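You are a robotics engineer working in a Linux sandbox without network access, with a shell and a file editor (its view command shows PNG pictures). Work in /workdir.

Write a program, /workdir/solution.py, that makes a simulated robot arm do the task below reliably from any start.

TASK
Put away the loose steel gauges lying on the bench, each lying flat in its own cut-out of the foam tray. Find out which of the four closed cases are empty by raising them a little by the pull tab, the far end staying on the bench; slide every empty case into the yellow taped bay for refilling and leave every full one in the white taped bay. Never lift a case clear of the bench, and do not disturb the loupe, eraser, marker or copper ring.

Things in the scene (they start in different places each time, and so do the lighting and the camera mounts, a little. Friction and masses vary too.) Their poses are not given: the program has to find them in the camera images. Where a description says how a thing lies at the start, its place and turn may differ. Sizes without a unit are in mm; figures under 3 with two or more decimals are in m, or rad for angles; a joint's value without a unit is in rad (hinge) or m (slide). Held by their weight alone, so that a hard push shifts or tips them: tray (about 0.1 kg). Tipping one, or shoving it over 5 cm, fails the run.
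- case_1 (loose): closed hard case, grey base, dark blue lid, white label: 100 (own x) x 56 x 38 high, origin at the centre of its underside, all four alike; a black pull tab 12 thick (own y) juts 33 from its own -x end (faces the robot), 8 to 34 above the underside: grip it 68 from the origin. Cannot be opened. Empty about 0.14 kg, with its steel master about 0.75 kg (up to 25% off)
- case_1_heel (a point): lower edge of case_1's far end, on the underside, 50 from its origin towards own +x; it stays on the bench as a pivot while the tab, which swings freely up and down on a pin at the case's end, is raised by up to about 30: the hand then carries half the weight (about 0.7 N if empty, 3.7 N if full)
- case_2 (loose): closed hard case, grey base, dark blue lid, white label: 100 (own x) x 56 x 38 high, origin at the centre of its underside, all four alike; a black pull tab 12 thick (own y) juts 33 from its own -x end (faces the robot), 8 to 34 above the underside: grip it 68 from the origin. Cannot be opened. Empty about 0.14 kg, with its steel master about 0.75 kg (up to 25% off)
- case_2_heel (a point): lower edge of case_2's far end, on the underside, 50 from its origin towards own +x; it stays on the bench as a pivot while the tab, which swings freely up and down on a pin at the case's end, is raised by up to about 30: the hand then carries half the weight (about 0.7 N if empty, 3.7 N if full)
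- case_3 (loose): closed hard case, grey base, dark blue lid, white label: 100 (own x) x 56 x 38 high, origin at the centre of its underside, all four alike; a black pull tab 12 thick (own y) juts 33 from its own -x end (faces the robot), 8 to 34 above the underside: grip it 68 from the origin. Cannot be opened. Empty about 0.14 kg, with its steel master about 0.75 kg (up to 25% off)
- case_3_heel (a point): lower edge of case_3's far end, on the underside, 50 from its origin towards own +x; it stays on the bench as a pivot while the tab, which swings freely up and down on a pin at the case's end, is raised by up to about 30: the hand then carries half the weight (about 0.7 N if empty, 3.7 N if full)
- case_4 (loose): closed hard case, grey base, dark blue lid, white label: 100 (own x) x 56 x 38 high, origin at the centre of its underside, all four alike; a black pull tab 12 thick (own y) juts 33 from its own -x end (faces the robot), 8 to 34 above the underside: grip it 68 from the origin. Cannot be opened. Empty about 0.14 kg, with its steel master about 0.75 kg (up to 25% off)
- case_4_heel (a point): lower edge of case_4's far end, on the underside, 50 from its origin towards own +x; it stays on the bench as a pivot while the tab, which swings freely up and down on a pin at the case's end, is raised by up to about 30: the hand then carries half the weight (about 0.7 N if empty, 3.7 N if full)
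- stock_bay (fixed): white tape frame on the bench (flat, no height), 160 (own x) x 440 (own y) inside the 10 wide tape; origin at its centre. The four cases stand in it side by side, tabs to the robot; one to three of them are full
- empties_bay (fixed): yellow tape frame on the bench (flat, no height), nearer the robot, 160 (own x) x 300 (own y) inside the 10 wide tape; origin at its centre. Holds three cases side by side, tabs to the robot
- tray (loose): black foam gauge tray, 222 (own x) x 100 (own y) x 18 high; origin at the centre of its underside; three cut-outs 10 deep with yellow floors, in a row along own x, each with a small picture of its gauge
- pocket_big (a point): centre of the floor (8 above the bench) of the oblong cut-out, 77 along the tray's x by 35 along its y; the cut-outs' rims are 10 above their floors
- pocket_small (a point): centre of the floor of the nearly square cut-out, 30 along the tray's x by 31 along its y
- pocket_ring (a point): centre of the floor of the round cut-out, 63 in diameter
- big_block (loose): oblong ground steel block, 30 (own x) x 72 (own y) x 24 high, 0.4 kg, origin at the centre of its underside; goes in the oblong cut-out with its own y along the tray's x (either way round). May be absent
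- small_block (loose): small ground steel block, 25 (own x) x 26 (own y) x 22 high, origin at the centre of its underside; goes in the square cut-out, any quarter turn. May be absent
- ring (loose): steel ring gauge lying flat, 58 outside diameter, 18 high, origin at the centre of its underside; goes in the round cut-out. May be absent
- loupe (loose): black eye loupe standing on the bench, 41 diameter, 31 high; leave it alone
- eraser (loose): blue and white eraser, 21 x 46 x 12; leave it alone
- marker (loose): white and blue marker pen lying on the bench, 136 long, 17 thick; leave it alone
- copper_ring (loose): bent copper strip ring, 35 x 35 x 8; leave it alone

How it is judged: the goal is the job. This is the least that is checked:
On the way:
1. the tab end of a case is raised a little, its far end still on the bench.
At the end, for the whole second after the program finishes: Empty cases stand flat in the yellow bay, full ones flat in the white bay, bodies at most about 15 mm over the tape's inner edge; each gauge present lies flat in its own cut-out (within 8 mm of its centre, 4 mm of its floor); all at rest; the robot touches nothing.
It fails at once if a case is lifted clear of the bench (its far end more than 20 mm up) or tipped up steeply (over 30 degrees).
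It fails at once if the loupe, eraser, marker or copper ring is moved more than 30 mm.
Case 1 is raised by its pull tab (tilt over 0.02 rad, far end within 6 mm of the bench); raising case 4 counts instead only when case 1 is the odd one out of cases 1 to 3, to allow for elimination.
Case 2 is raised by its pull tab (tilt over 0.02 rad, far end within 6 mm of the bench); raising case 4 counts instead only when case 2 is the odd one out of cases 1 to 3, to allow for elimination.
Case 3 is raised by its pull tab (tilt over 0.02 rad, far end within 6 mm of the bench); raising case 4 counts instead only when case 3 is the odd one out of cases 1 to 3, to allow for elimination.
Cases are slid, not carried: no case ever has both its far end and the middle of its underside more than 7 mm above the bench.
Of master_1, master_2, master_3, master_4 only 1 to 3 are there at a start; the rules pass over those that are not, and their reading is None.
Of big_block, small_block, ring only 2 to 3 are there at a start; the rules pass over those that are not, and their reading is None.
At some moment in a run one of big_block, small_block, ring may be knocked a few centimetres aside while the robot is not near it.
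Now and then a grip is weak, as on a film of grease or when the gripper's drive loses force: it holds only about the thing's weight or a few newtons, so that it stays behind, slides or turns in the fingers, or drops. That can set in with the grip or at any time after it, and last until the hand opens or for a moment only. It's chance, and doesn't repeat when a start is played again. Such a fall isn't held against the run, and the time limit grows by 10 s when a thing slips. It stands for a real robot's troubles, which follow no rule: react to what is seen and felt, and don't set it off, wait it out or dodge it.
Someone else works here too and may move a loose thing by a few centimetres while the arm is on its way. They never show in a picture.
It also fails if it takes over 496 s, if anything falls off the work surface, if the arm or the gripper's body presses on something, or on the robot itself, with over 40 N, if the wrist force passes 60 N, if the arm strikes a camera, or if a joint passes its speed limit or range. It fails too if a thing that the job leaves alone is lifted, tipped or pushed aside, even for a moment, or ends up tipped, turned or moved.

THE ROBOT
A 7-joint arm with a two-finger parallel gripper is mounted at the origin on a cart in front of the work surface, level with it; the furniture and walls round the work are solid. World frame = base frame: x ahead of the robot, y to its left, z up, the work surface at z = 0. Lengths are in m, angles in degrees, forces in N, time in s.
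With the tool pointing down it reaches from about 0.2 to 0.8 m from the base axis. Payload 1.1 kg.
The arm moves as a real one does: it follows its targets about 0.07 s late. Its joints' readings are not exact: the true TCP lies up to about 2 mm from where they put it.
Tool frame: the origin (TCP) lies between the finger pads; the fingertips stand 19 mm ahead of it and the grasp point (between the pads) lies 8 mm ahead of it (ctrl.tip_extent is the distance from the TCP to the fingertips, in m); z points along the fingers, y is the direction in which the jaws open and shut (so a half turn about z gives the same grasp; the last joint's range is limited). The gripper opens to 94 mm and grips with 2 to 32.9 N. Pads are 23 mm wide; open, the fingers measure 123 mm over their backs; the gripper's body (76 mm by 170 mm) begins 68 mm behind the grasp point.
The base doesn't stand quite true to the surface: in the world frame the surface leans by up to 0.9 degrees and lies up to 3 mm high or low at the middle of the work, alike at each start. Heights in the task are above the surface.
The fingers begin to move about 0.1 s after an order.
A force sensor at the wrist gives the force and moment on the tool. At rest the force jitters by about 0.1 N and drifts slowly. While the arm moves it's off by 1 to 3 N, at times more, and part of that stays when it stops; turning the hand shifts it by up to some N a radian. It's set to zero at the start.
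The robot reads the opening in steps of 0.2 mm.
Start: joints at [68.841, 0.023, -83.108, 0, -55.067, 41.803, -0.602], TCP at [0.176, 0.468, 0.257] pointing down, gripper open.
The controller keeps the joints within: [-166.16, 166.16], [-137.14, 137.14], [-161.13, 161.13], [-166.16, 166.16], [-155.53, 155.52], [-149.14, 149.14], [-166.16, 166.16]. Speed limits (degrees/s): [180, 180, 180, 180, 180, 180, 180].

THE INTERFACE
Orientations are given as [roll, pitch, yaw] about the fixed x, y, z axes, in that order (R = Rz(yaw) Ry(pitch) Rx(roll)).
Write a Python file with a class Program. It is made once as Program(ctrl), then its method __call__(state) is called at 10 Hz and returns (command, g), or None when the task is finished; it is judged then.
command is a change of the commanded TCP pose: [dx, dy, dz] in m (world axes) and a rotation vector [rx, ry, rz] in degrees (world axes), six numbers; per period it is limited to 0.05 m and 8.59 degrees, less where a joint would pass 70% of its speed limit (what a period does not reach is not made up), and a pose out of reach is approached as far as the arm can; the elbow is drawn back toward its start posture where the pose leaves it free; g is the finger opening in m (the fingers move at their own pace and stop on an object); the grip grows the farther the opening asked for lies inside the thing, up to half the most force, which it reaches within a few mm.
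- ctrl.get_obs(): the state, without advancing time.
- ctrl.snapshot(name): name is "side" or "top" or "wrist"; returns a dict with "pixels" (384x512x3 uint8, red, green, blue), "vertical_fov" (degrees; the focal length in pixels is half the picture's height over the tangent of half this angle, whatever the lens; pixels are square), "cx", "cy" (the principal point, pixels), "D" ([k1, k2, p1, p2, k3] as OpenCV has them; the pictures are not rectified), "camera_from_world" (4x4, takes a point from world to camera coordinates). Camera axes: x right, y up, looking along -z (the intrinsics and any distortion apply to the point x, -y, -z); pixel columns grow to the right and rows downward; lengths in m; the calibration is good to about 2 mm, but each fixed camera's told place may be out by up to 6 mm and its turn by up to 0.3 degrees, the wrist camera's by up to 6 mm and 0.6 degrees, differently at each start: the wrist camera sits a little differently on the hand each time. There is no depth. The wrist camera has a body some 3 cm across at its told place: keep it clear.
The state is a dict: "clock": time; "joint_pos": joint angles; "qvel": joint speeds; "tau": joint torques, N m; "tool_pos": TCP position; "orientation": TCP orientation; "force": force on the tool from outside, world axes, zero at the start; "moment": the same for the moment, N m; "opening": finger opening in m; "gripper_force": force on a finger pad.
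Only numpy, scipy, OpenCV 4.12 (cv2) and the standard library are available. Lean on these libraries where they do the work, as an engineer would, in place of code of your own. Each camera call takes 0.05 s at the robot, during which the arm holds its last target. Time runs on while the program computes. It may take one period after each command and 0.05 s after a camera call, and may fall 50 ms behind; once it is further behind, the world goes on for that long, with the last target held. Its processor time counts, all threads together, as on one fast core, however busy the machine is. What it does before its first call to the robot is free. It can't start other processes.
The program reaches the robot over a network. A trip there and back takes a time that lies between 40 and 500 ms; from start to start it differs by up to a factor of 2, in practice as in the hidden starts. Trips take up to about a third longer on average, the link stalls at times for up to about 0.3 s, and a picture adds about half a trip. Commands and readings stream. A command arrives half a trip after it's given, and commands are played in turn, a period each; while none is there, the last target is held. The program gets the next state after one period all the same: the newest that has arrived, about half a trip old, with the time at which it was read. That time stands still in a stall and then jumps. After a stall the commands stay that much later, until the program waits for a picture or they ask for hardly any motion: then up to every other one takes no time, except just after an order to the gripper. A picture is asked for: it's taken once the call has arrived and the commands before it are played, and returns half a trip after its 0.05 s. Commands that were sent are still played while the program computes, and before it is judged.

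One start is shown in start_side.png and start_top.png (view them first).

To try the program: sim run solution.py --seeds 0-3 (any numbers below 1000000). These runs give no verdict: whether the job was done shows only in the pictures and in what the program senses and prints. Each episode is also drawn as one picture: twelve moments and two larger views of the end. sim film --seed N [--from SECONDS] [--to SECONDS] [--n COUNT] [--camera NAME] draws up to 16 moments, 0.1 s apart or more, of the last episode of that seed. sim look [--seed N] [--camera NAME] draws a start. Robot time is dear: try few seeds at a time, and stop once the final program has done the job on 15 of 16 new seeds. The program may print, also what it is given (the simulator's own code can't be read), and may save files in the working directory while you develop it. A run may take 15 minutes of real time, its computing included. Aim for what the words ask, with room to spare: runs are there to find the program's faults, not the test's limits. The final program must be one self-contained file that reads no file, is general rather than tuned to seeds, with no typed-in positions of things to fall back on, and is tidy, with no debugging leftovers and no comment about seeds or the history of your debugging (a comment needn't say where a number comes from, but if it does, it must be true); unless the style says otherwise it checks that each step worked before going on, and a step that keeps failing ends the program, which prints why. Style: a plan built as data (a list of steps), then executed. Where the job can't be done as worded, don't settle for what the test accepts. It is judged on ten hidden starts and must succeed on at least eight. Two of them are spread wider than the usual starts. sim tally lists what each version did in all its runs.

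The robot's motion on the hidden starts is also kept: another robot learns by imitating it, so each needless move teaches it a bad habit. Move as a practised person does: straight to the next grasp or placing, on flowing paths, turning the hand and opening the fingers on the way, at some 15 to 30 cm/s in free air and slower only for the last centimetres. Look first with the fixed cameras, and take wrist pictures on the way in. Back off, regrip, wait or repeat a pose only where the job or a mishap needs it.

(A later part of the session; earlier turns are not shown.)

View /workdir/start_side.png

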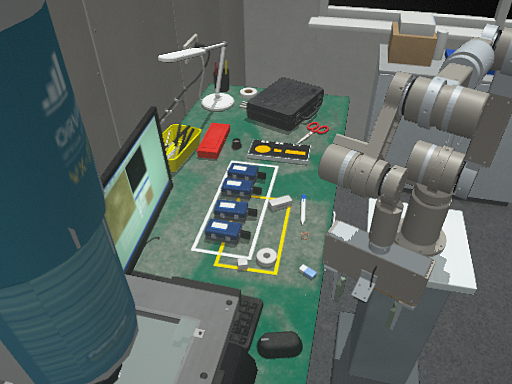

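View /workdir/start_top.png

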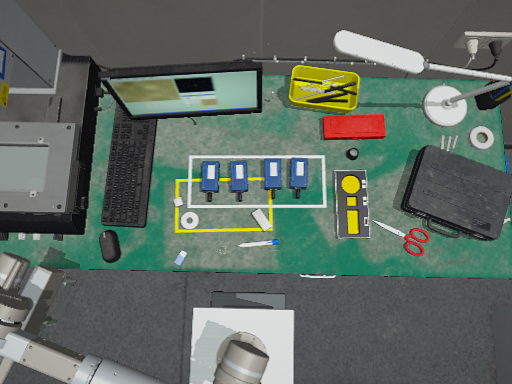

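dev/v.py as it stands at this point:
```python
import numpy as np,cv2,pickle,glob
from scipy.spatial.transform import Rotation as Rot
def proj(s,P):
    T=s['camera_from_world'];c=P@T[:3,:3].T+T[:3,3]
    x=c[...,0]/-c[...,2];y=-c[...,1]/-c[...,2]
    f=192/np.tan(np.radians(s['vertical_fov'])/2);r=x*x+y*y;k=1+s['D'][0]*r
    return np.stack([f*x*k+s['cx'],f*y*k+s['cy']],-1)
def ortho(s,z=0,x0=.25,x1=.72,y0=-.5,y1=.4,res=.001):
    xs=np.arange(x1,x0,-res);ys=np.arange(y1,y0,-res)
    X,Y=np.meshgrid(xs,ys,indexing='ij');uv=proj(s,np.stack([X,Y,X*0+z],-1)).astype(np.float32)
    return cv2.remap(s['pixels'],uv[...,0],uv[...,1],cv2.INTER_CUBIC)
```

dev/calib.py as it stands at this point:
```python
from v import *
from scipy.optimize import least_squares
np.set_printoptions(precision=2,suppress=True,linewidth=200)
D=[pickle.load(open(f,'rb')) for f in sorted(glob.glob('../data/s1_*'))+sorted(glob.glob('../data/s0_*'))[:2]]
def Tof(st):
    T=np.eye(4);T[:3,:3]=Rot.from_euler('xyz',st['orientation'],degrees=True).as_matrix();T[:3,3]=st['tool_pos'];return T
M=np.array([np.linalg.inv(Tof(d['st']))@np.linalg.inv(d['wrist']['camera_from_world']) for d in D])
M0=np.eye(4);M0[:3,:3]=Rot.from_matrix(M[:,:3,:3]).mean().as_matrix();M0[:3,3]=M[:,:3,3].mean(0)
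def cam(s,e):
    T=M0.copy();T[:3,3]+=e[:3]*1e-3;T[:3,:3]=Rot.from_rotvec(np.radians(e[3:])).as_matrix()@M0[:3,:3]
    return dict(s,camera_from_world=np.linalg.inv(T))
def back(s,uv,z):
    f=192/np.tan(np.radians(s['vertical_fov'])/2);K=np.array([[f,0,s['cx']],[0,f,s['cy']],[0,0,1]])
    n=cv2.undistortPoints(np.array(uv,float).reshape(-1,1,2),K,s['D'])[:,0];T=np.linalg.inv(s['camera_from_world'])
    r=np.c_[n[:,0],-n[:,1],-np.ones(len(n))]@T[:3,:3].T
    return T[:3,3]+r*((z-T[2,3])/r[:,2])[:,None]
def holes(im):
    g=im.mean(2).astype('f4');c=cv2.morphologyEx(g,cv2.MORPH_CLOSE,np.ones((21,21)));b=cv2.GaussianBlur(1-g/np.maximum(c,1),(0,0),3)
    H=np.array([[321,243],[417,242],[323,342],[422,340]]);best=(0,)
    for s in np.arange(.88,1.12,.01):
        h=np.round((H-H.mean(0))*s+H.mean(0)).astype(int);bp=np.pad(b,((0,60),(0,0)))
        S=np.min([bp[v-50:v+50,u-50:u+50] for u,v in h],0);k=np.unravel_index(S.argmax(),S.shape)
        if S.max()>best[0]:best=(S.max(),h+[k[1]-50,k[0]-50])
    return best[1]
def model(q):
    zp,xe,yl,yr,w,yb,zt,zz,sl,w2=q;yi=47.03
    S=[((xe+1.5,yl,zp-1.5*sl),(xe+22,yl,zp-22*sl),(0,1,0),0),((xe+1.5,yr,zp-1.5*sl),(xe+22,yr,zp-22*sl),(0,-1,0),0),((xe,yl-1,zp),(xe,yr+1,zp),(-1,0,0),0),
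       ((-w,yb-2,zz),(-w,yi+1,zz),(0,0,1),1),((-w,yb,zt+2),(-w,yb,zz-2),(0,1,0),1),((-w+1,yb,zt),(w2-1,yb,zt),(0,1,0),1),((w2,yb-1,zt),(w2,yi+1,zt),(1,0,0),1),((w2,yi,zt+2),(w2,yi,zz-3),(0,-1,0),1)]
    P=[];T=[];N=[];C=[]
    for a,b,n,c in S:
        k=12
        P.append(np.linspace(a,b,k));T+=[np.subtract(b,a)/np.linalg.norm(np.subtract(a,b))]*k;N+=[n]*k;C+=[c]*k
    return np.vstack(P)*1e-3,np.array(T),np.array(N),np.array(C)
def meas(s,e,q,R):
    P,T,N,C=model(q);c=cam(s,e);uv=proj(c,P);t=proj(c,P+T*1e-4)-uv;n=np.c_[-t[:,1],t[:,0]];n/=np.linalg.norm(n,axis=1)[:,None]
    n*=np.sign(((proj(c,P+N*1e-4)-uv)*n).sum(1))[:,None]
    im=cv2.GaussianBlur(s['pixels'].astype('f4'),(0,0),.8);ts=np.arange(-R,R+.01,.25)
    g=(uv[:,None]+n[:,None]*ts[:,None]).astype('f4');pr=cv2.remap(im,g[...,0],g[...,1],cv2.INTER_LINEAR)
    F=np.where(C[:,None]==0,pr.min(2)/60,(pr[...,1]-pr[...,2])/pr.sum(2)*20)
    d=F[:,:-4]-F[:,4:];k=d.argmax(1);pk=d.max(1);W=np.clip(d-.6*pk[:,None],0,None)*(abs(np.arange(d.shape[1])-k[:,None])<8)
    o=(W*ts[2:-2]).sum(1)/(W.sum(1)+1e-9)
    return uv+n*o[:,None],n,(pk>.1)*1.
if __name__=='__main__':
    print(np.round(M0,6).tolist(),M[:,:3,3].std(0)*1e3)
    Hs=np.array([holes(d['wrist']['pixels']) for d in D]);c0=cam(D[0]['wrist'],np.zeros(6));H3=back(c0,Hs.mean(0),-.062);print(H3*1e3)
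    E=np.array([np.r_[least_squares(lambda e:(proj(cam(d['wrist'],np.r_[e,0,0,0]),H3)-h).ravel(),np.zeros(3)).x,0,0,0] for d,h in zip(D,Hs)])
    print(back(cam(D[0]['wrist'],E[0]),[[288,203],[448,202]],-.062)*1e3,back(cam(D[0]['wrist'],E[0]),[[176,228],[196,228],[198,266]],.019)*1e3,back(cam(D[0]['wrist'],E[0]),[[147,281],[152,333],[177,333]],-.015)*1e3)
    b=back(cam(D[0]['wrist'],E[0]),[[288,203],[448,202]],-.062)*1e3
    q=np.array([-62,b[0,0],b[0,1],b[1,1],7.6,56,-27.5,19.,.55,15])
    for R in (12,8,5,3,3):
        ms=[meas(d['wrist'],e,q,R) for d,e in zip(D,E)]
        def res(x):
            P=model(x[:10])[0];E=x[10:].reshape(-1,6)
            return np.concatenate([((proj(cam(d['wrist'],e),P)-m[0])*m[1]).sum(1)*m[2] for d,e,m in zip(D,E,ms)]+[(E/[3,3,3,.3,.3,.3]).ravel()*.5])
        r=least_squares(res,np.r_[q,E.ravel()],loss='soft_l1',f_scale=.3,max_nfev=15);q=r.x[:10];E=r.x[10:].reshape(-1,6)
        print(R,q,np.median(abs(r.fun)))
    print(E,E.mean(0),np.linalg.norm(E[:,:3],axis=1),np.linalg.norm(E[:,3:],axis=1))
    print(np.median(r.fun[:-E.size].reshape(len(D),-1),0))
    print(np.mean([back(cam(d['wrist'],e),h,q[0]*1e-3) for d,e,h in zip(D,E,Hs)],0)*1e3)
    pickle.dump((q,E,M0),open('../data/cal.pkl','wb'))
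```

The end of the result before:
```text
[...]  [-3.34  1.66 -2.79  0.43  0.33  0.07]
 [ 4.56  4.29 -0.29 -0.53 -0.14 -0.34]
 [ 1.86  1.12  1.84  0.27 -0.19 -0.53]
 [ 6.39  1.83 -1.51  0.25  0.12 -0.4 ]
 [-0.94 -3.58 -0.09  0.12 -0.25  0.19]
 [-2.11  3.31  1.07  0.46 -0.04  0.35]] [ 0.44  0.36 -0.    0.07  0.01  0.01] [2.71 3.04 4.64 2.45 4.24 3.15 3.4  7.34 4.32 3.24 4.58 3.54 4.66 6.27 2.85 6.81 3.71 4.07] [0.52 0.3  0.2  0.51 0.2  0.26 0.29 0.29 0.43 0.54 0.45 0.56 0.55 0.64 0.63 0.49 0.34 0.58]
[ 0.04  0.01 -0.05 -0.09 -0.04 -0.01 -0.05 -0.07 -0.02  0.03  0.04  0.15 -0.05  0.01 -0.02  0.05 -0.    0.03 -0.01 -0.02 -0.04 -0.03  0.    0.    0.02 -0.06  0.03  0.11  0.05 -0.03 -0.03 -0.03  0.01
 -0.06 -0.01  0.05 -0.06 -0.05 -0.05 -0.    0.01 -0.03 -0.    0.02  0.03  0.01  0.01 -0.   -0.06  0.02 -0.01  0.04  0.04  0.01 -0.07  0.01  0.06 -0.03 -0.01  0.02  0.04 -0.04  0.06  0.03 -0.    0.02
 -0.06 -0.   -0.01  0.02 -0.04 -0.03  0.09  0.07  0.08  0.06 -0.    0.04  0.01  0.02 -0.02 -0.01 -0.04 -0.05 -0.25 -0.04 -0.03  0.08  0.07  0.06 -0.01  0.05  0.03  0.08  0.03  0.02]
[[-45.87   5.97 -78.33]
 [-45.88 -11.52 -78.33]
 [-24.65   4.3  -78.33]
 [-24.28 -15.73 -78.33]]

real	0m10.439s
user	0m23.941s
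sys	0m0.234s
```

```bash
cd /workdir/dev; cat > he.py <<'E'
from calib import *
log,pics=pickle.load(open('../data/p1.pkl','rb'))
W=[p[1] for p in pics if p[0]=='wrist'][1:]
q,E,_=pickle.load(open('../data/cal.pkl','rb'));e0=E[-2]
def fix(s,e):
    T=np.linalg.inv(s['camera_from_world'])@np.linalg.inv(M0)@np.linalg.inv(cam(s,e)['camera_from_world'])
    return dict(s,camera_from_world=np.linalg.inv(T))
A=np.array([[440,18,0],[464,240,-3.6],[620,240,-4.5],[404,-186,3.2],[584,-354,4.6]])*1e-3
pl=np.linalg.lstsq(np.c_[np.ones(5),A[:,0]-.5,A[:,1]],A[:,2],rcond=None)[0]
def zb(X,Y):return pl[0]+pl[1]*(X-.5)+pl[2]*Y
def orth(s,h,x0,x1,y0,y1,res):
    X,Y=np.meshgrid(np.arange(x1,x0,-res),np.arange(y1,y0,-res),indexing='ij');uv=proj(s,np.stack([X,Y,zb(X,Y)+h],-1)).astype('f4')
    return cv2.remap(s['pixels'],uv[...,0],uv[...,1],cv2.INTER_CUBIC)
if __name__=='__main__':
    print(pl*1e3,(zb(A[:,0],A[:,1])-A[:,2])*1e3)
    cv2.imwrite('../pics/z.png',np.hstack([orth(fix(W[i],e0),.018,.27,.53,-.37,-.23,.00025) for i in (3,4,5,7)])[...,::-1])
    cv2.imwrite('../pics/z2.png',np.hstack([orth(fix(W[i],e0),.038,.49,.68,-.08,.06,.00025) for i in (8,9,10)])[...,::-1])
E
python3 he.py
```

View /workdir/pics/z.png

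View /workdir/pics/z2.png

```text
[ -0.17  -6.22 -14.99] [-0.07  0.05 -0.02  0.01  0.01]
```

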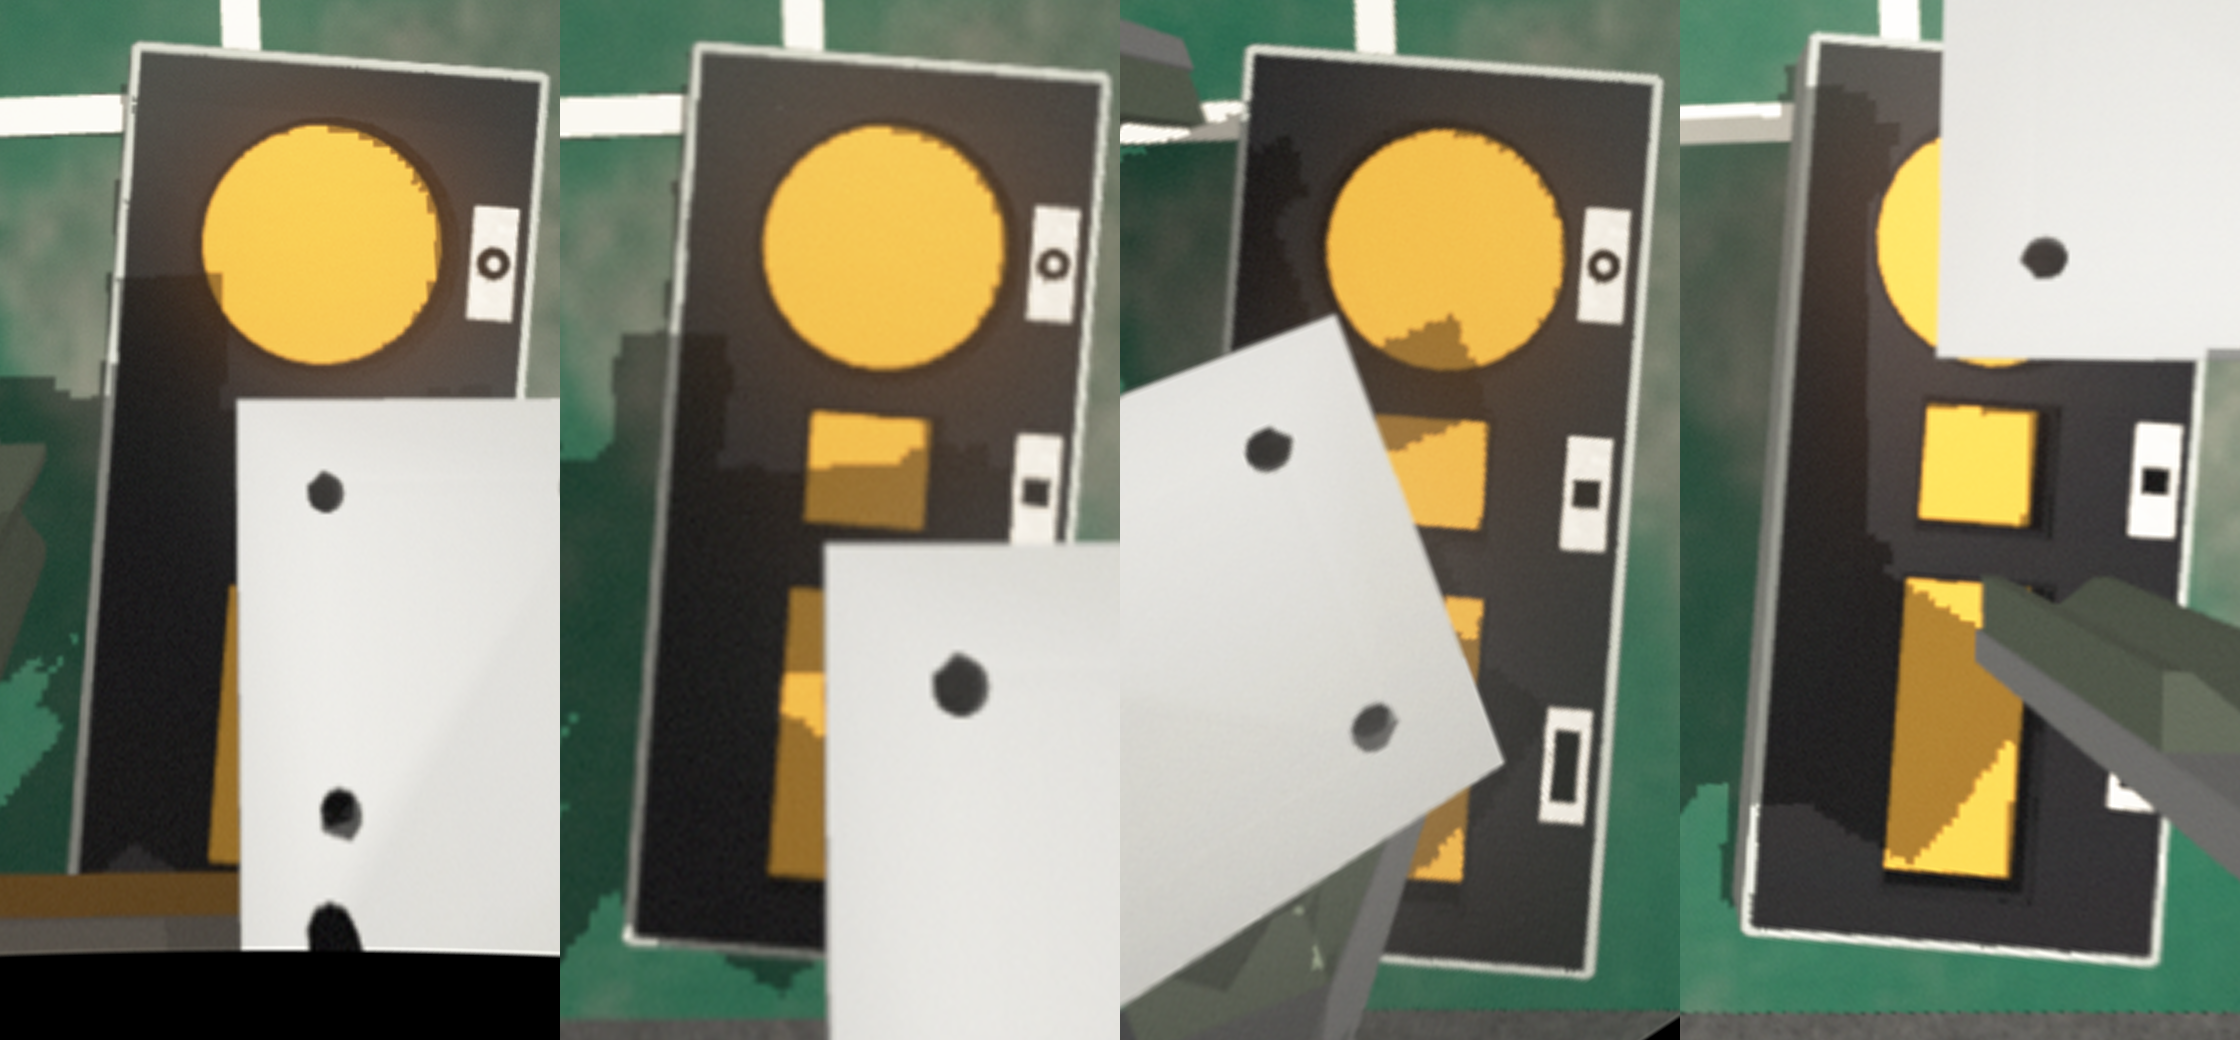

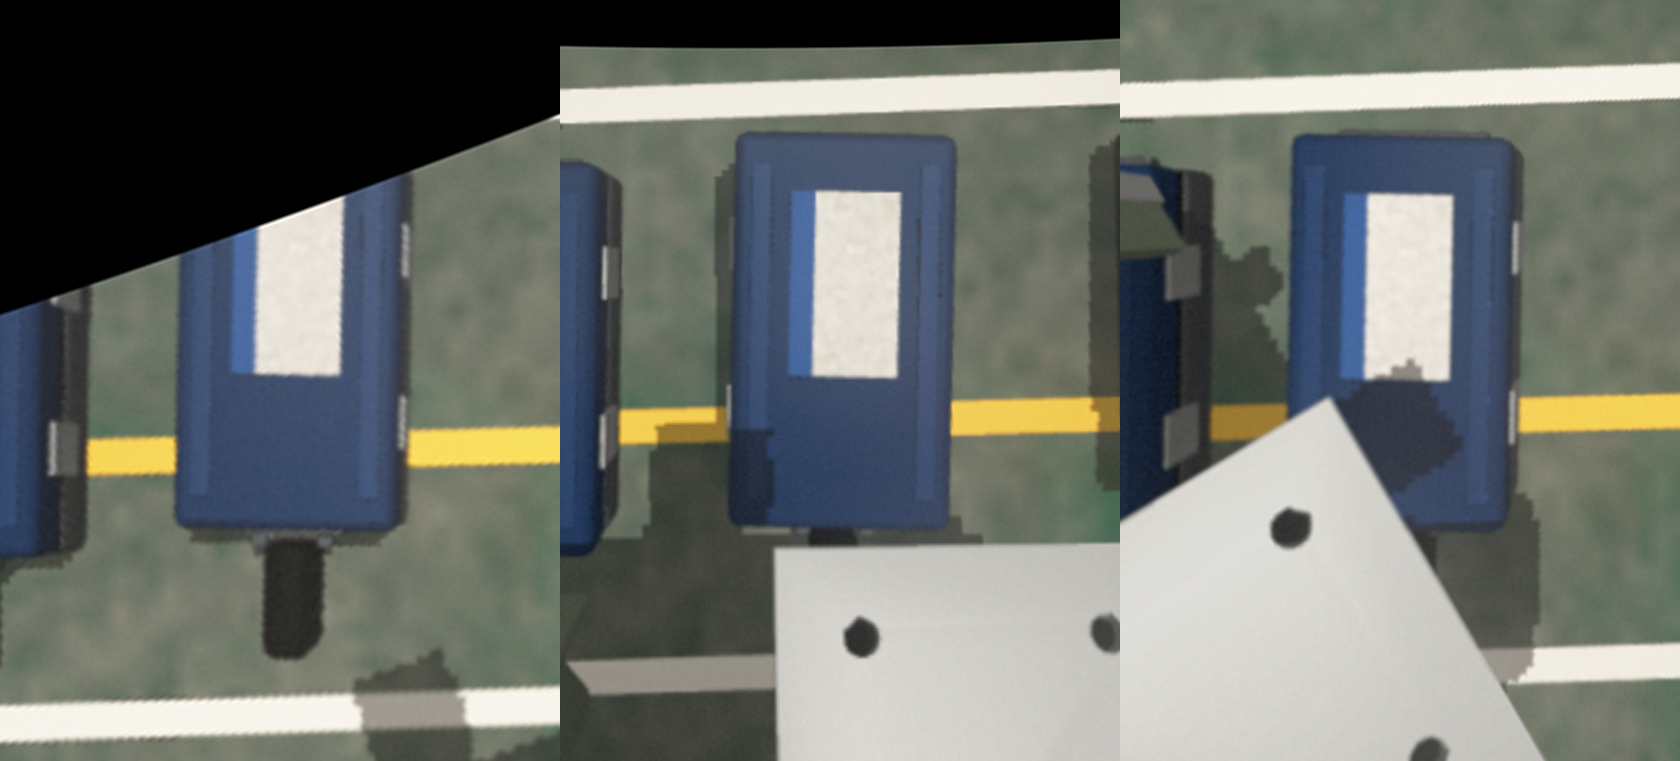

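```bash
cd /workdir/dev; cat > bundle.py <<'E'
from he import *
def rect(cx,cy,a,b,z,ch,sg=1,n=(16,16),cut=2):
    P=[];N=[]
    for s in(1,-1):
        t=np.linspace(-b/2+cut,b/2-cut,n[1]);P.append(np.c_[t*0+s*a/2,t]);N+=[(s,0)]*len(t)
        t=np.linspace(-a/2+cut,a/2-cut,n[0]);P.append(np.c_[t,t*0+s*b/2]);N+=[(0,s)]*len(t)
    P=np.vstack(P)+[cx,cy];return np.c_[P,P[:,0]*0+z,np.array(N)*sg,P[:,0]*0+ch]
def circ(cx,cy,d,z,ch):
    t=np.linspace(0,2*np.pi,40,endpoint=False);n=np.c_[np.cos(t),np.sin(t)];return np.c_[n*d/2+[cx,cy],t*0+z,n,t*0+ch]
names='rimx rimy rx ry rd sx sy sa sb bx by ba bb fz lx ly la lb cx cy cz'.split()
g0=np.array([222,100,61,2,62,5,2,29,30,-61,2,75,33,8,12,-3,46.5,21.5,99,55,35.])
def tray(g):
    G=dict(zip(names,g));return np.vstack([rect(0,0,G['rimx'],G['rimy'],18,0,-1,(40,20)),circ(G['rx'],G['ry'],G['rd'],G['fz'],1),rect(G['sx'],G['sy'],G['sa'],G['sb'],G['fz'],1,n=(8,8)),rect(G['bx'],G['by'],G['ba'],G['bb'],G['fz'],1,n=(16,8))])
def case(g):
    G=dict(zip(names,g));return np.vstack([rect(G['lx'],G['ly'],G['la'],G['lb'],38,0,n=(12,8)),rect(0,0,G['cx'],G['cy'],G['cz'],2,cut=6,n=(12,8))])
def world(S,p,dz=0):
    c,s=np.cos(np.radians(p[2])),np.sin(np.radians(p[2]));R=np.array([[c,-s],[s,c]]);xy=(S[:,:2]@R.T+p[:2])*1e-3
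    return np.c_[xy,zb(*xy.T)+(S[:,2]+dz)*1e-3],np.c_[S[:,3:5]@R.T,S[:,0]*0]
def measure(s,S,p,R,edge):
    P,N=world(S,p);ts=np.arange(-R-.6,R+.61,.15);g=proj(s,P[:,None]+N[:,None]*ts[:,None]*1e-3).astype('f4')
    im=cv2.GaussianBlur(s['pixels'].astype('f4'),(0,0),.6);pr=cv2.remap(im,g[...,0],g[...,1],cv2.INTER_LINEAR)
    ch=S[:,5:6];F=np.where(ch==0,pr.min(2),np.where(ch==1,pr[...,:2].min(2)-pr[...,2],pr[...,2]-pr[...,1]))
    d=F[:,:-6]-F[:,6:];k=d.argmax(1);pk=d.max(1);Wt=np.clip(d-.6*pk[:,None],0,None)*(abs(np.arange(d.shape[1])-k[:,None])<8)
    o=(Wt*ts[3:-3]).sum(1)/(Wt.sum(1)+1e-9);ok=(pk>15)&(g[...,1].max(1)<edge)&(g[...,1].min(1)>1)&(g[...,0].min(1)>1)&(g[...,0].max(1)<510)
    C=np.linalg.inv(s['camera_from_world'])[:3,3];sl=((C-P)*N).sum(1)/(C[2]-P[:,2])
    ok&=~((S[:,5]==1)&(sl>0.03));ok&=~((S[:,5]==2)&(sl>0.03))
    uv=proj(s,P+N*o[:,None]*1e-3);t=proj(s,P+np.c_[-N[:,1],N[:,0],N[:,2]]*1e-4)-proj(s,P);n=np.c_[-t[:,1],t[:,0]];n/=np.linalg.norm(n,axis=1)[:,None]
    return uv,n,ok
if __name__=='__main__':
  objs=[(tray,(3,4,5,6,7)),(case,(8,9,10))]
  x=np.r_[e0,g0,406,-301.5,-4,597.,-10.5,-1.5,np.zeros(3*11)];ng=len(g0)
  def un(x):return x[:6],x[6:6+ng],x[6+ng:12+ng].reshape(2,3),x[12+ng:].reshape(-1,3)
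  for R in(4,3,2,1.5,1.2):
    e,g,ps,dv=un(x)
    ms={(k,i):measure(fix(W[i],e),f(g),ps[k]+dv[i],R,210) for k,(f,I) in enumerate(objs) for i in I}
    def res(x):
        e,g,ps,dv=un(x);r=[]
        for (k,i),(uv,n,ok) in ms.items(): r.append((((proj(fix(W[i],e),world(objs[k][0](g),ps[k]+dv[i])[0])-uv)*n).sum(1))[ok])
        return np.concatenate(r+[(g-g0)*.1,(dv*[1,1,3]).ravel()*1.0,(g[:2]-g0[:2])*0])
    r=least_squares(res,x,loss='soft_l1',f_scale=.4,max_nfev=20);x=r.x;print(np.median(abs(r.fun)),x[:6])
  e,g,ps,dv=un(x);print(e0,{n:round(float(v),2) for n,v in zip(names,g)},ps,dv)
E
python3 bundle.py; python3 -c "
from v import *
log,pics=pickle.load(open('../data/p1.pkl','rb'))
for t,st,p,g in log:
  if g==0 and st['opening']>0.0005: print('%.2f %.4f %.1f'%(st['clock'],st['opening'],st['gripper_force']),end='; ')
"
```

```text
0.09103916369510989 [-1.48 -0.93 -0.48  0.4  -0.39 -0.14]
0.07113663359518006 [-1.35 -2.51 -0.71 -0.02 -0.43 -0.08]
0.07438353775293806 [-1.46 -2.27  0.18  0.05 -0.36 -0.02]
0.0761029195964361 [-1.48 -2.16  0.21  0.07 -0.36 -0.02]
0.07588927026251951 [-1.47 -2.07  0.23  0.09 -0.36 -0.02]
[-0.94 -3.58 -0.09  0.12 -0.25  0.19] {'rimx': 221.56, 'rimy': 99.93, 'rx': 64.55, 'ry': 0.18, 'rd': 62.03, 'sx': 7.04, 'sy': 0.17, 'sa': 28.09, 'sb': 30.84, 'bx': -60.92, 'by': 2.0, 'ba': 74.96, 'bb': 33.0, 'fz': 8.68, 'lx': 11.87, 'ly': -2.86, 'la': 46.54, 'lb': 21.49, 'cx': 99.93, 'cy': 55.8, 'cz': 34.66} [[ 404.03 -305.32   -4.2 ]
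 [ 598.13   -9.33   -0.96]] [[ 0.    0.    0.  ]
 [ 0.   -0.    0.  ]
 [ 0.    0.    0.  ]
 [ 0.06  0.1  -0.01]
 [-0.06 -0.18  0.01]
 [-0.01 -0.06 -0.03]
 [ 0.08 -0.03  0.05]
 [-0.07  0.16 -0.01]
 [-0.18 -0.22 -0.  ]
 [ 0.06  0.02 -0.02]
 [ 0.11  0.19  0.02]]
24.93 0.0940 0.0; 24.98 0.0940 0.0; 25.11 0.0940 0.0; 25.22 0.0940 0.0; 25.32 0.0937 0.0; 25.43 0.0798 0.0; 25.52 0.0620 0.0; 25.62 0.0400 0.0; 25.72 0.0212 0.0; 25.81 0.0046 0.0;
```

```bash
cd /workdir/dev; python3 - <<'E'
s=open('calib.py').read()
s=s.replace("zp,xe,yl,yr,w,yb,zt,zz,sl,w2=q;yi=47.03","zp,xe,yl,yr,w,yb,zt,zz,sl,w2,yi=q")
s=s.replace("q=np.array([-62,b[0,0],b[0,1],b[1,1],11.5,56,-15,19.])","").replace("q=np.array([-62,b[0,0],b[0,1],b[1,1],7.6,56,-27.5,19.,.55,15])","q,E,_=pickle.load(open('../data/cal.pkl','rb'));q=np.r_[q,47.][:11]")
s=s.replace("x[:10]","x[:11]").replace("x[10:]","x[11:]").replace("(12,8,5,3,3)","(3,3,3)").replace("max_nfev=15","max_nfev=40,x_scale='jac'")
s=s.replace(".ravel()*.5])",".ravel()*.25,(E[-2]-[-1.47,-2.07,.23,.09,-.36,-.02])/[.1,.1,.1,.03,.03,.1]*.3])").replace("r.fun[:-E.size]","r.fun[:-E.size-6]").replace("'../data/cal.pkl','wb'","'../data/cal2.pkl','wb'")
open('calib.py','w').write(s)
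E
time python3 calib.py | tail -32
```

```text
 [-7.64 46.04 19.  ]
 [13.24 46.05 19.  ]] [[  1.62  60.97 -15.  ]
 [ 27.13  61.41 -15.  ]
 [ 26.87  50.55 -15.  ]]
3 [-88.35 -56.8   13.8   -9.25  19.53  49.62 -46.8   -4.7    0.44  -1.35  42.13] 0.10682331231127029
3 [-94.46 -58.99  13.96  -5.94  26.95  44.8  -58.81 -22.59   0.44 -11.3   38.35] 0.10533896127370822
3 [-99.06 -60.64  14.09  -3.45  32.44  41.24 -67.7  -35.8    0.44 -18.66  35.57] 0.10290264989572273
[[ 0.35  0.78  1.21  0.25 -0.37  0.32]
 [ 0.89  0.06  0.84 -0.24 -0.04  0.15]
 [-2.44  1.27  2.42 -0.02 -0.12 -0.24]
 [-1.73 -1.13  0.12  0.04  0.29 -0.38]
 [-0.81  0.72  2.85 -0.03 -0.22  0.08]
 [-1.88  0.62 -1.32 -0.11  0.04  0.2 ]
 [-2.16 -1.55  0.31  0.26  0.06  0.1 ]
 [ 2.58 -2.19 -1.38  0.3  -0.02  0.17]
 [-0.3   2.09 -1.43 -0.34  0.04  0.17]
 [-2.84  0.44  0.64  0.28 -0.37 -0.4 ]
 [ 0.81 -1.43 -1.31 -0.16  0.34 -0.03]
 [-2.47  0.67  1.75  0.18  0.04  0.52]
 [-2.98  1.15 -1.37  0.45  0.3   0.09]
 [ 1.89  2.83  0.12 -0.46 -0.19 -0.34]
 [ 0.24  0.83  1.43  0.29 -0.26 -0.55]
 [ 3.05  1.27 -0.63  0.26  0.04 -0.42]
 [-1.46 -2.07  0.23  0.1  -0.35  0.13]
 [-2.22  2.19  0.96  0.49 -0.09  0.33]] [-0.64  0.36  0.3   0.08 -0.05 -0.  ] [1.48 1.23 3.67 2.07 3.05 2.38 2.68 3.65 2.55 2.94 2.1  3.1  3.48 3.41 1.67 3.36 2.55 3.26] [0.55 0.29 0.27 0.48 0.23 0.23 0.29 0.34 0.38 0.61 0.38 0.55 0.54 0.6  0.67 0.5  0.39 0.6 ]
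[ 0.07 -0.05 -0.04 -0.   -0.03 -0.01  0.04  0.1  -0.08  0.    0.    0.   -0.07 -0.02  0.06  0.03  0.01  0.03 -0.02  0.    0.   -0.    0.    0.    0.02 -0.05  0.15  0.12  0.04 -0.03 -0.03 -0.04 -0.01
 -0.07 -0.03  0.02 -0.03 -0.04 -0.03 -0.02 -0.04 -0.04  0.03  0.02  0.03 -0.    0.04  0.02 -0.05  0.02  0.    0.05  0.03 -0.   -0.07  0.02  0.03  0.01 -0.04  0.06  0.01 -0.03  0.04  0.    0.01 -0.
 -0.06 -0.01  0.02  0.01 -0.01  0.04  0.04  0.07  0.06  0.03 -0.01  0.    0.01  0.02 -0.02 -0.03 -0.02 -0.04 -0.13 -0.09 -0.02  0.03  0.06  0.06 -0.01  0.06  0.03 -0.02  0.06  0.04]
[[-56.58  10.32 -99.06]
 [-56.59  -0.47 -99.06]
 [-43.49   9.3  -99.06]
 [-43.27  -3.07 -99.06]]
/workdir/dev/calib.py:39: RuntimeWarning: invalid value encountered in divide
  F=np.where(C[:,None]==0,pr.min(2)/60,(pr[...,1]-pr[...,2])/pr.sum(2)*20)

real	0m11.764s
user	0m29.179s
sys	0m0.219s
```

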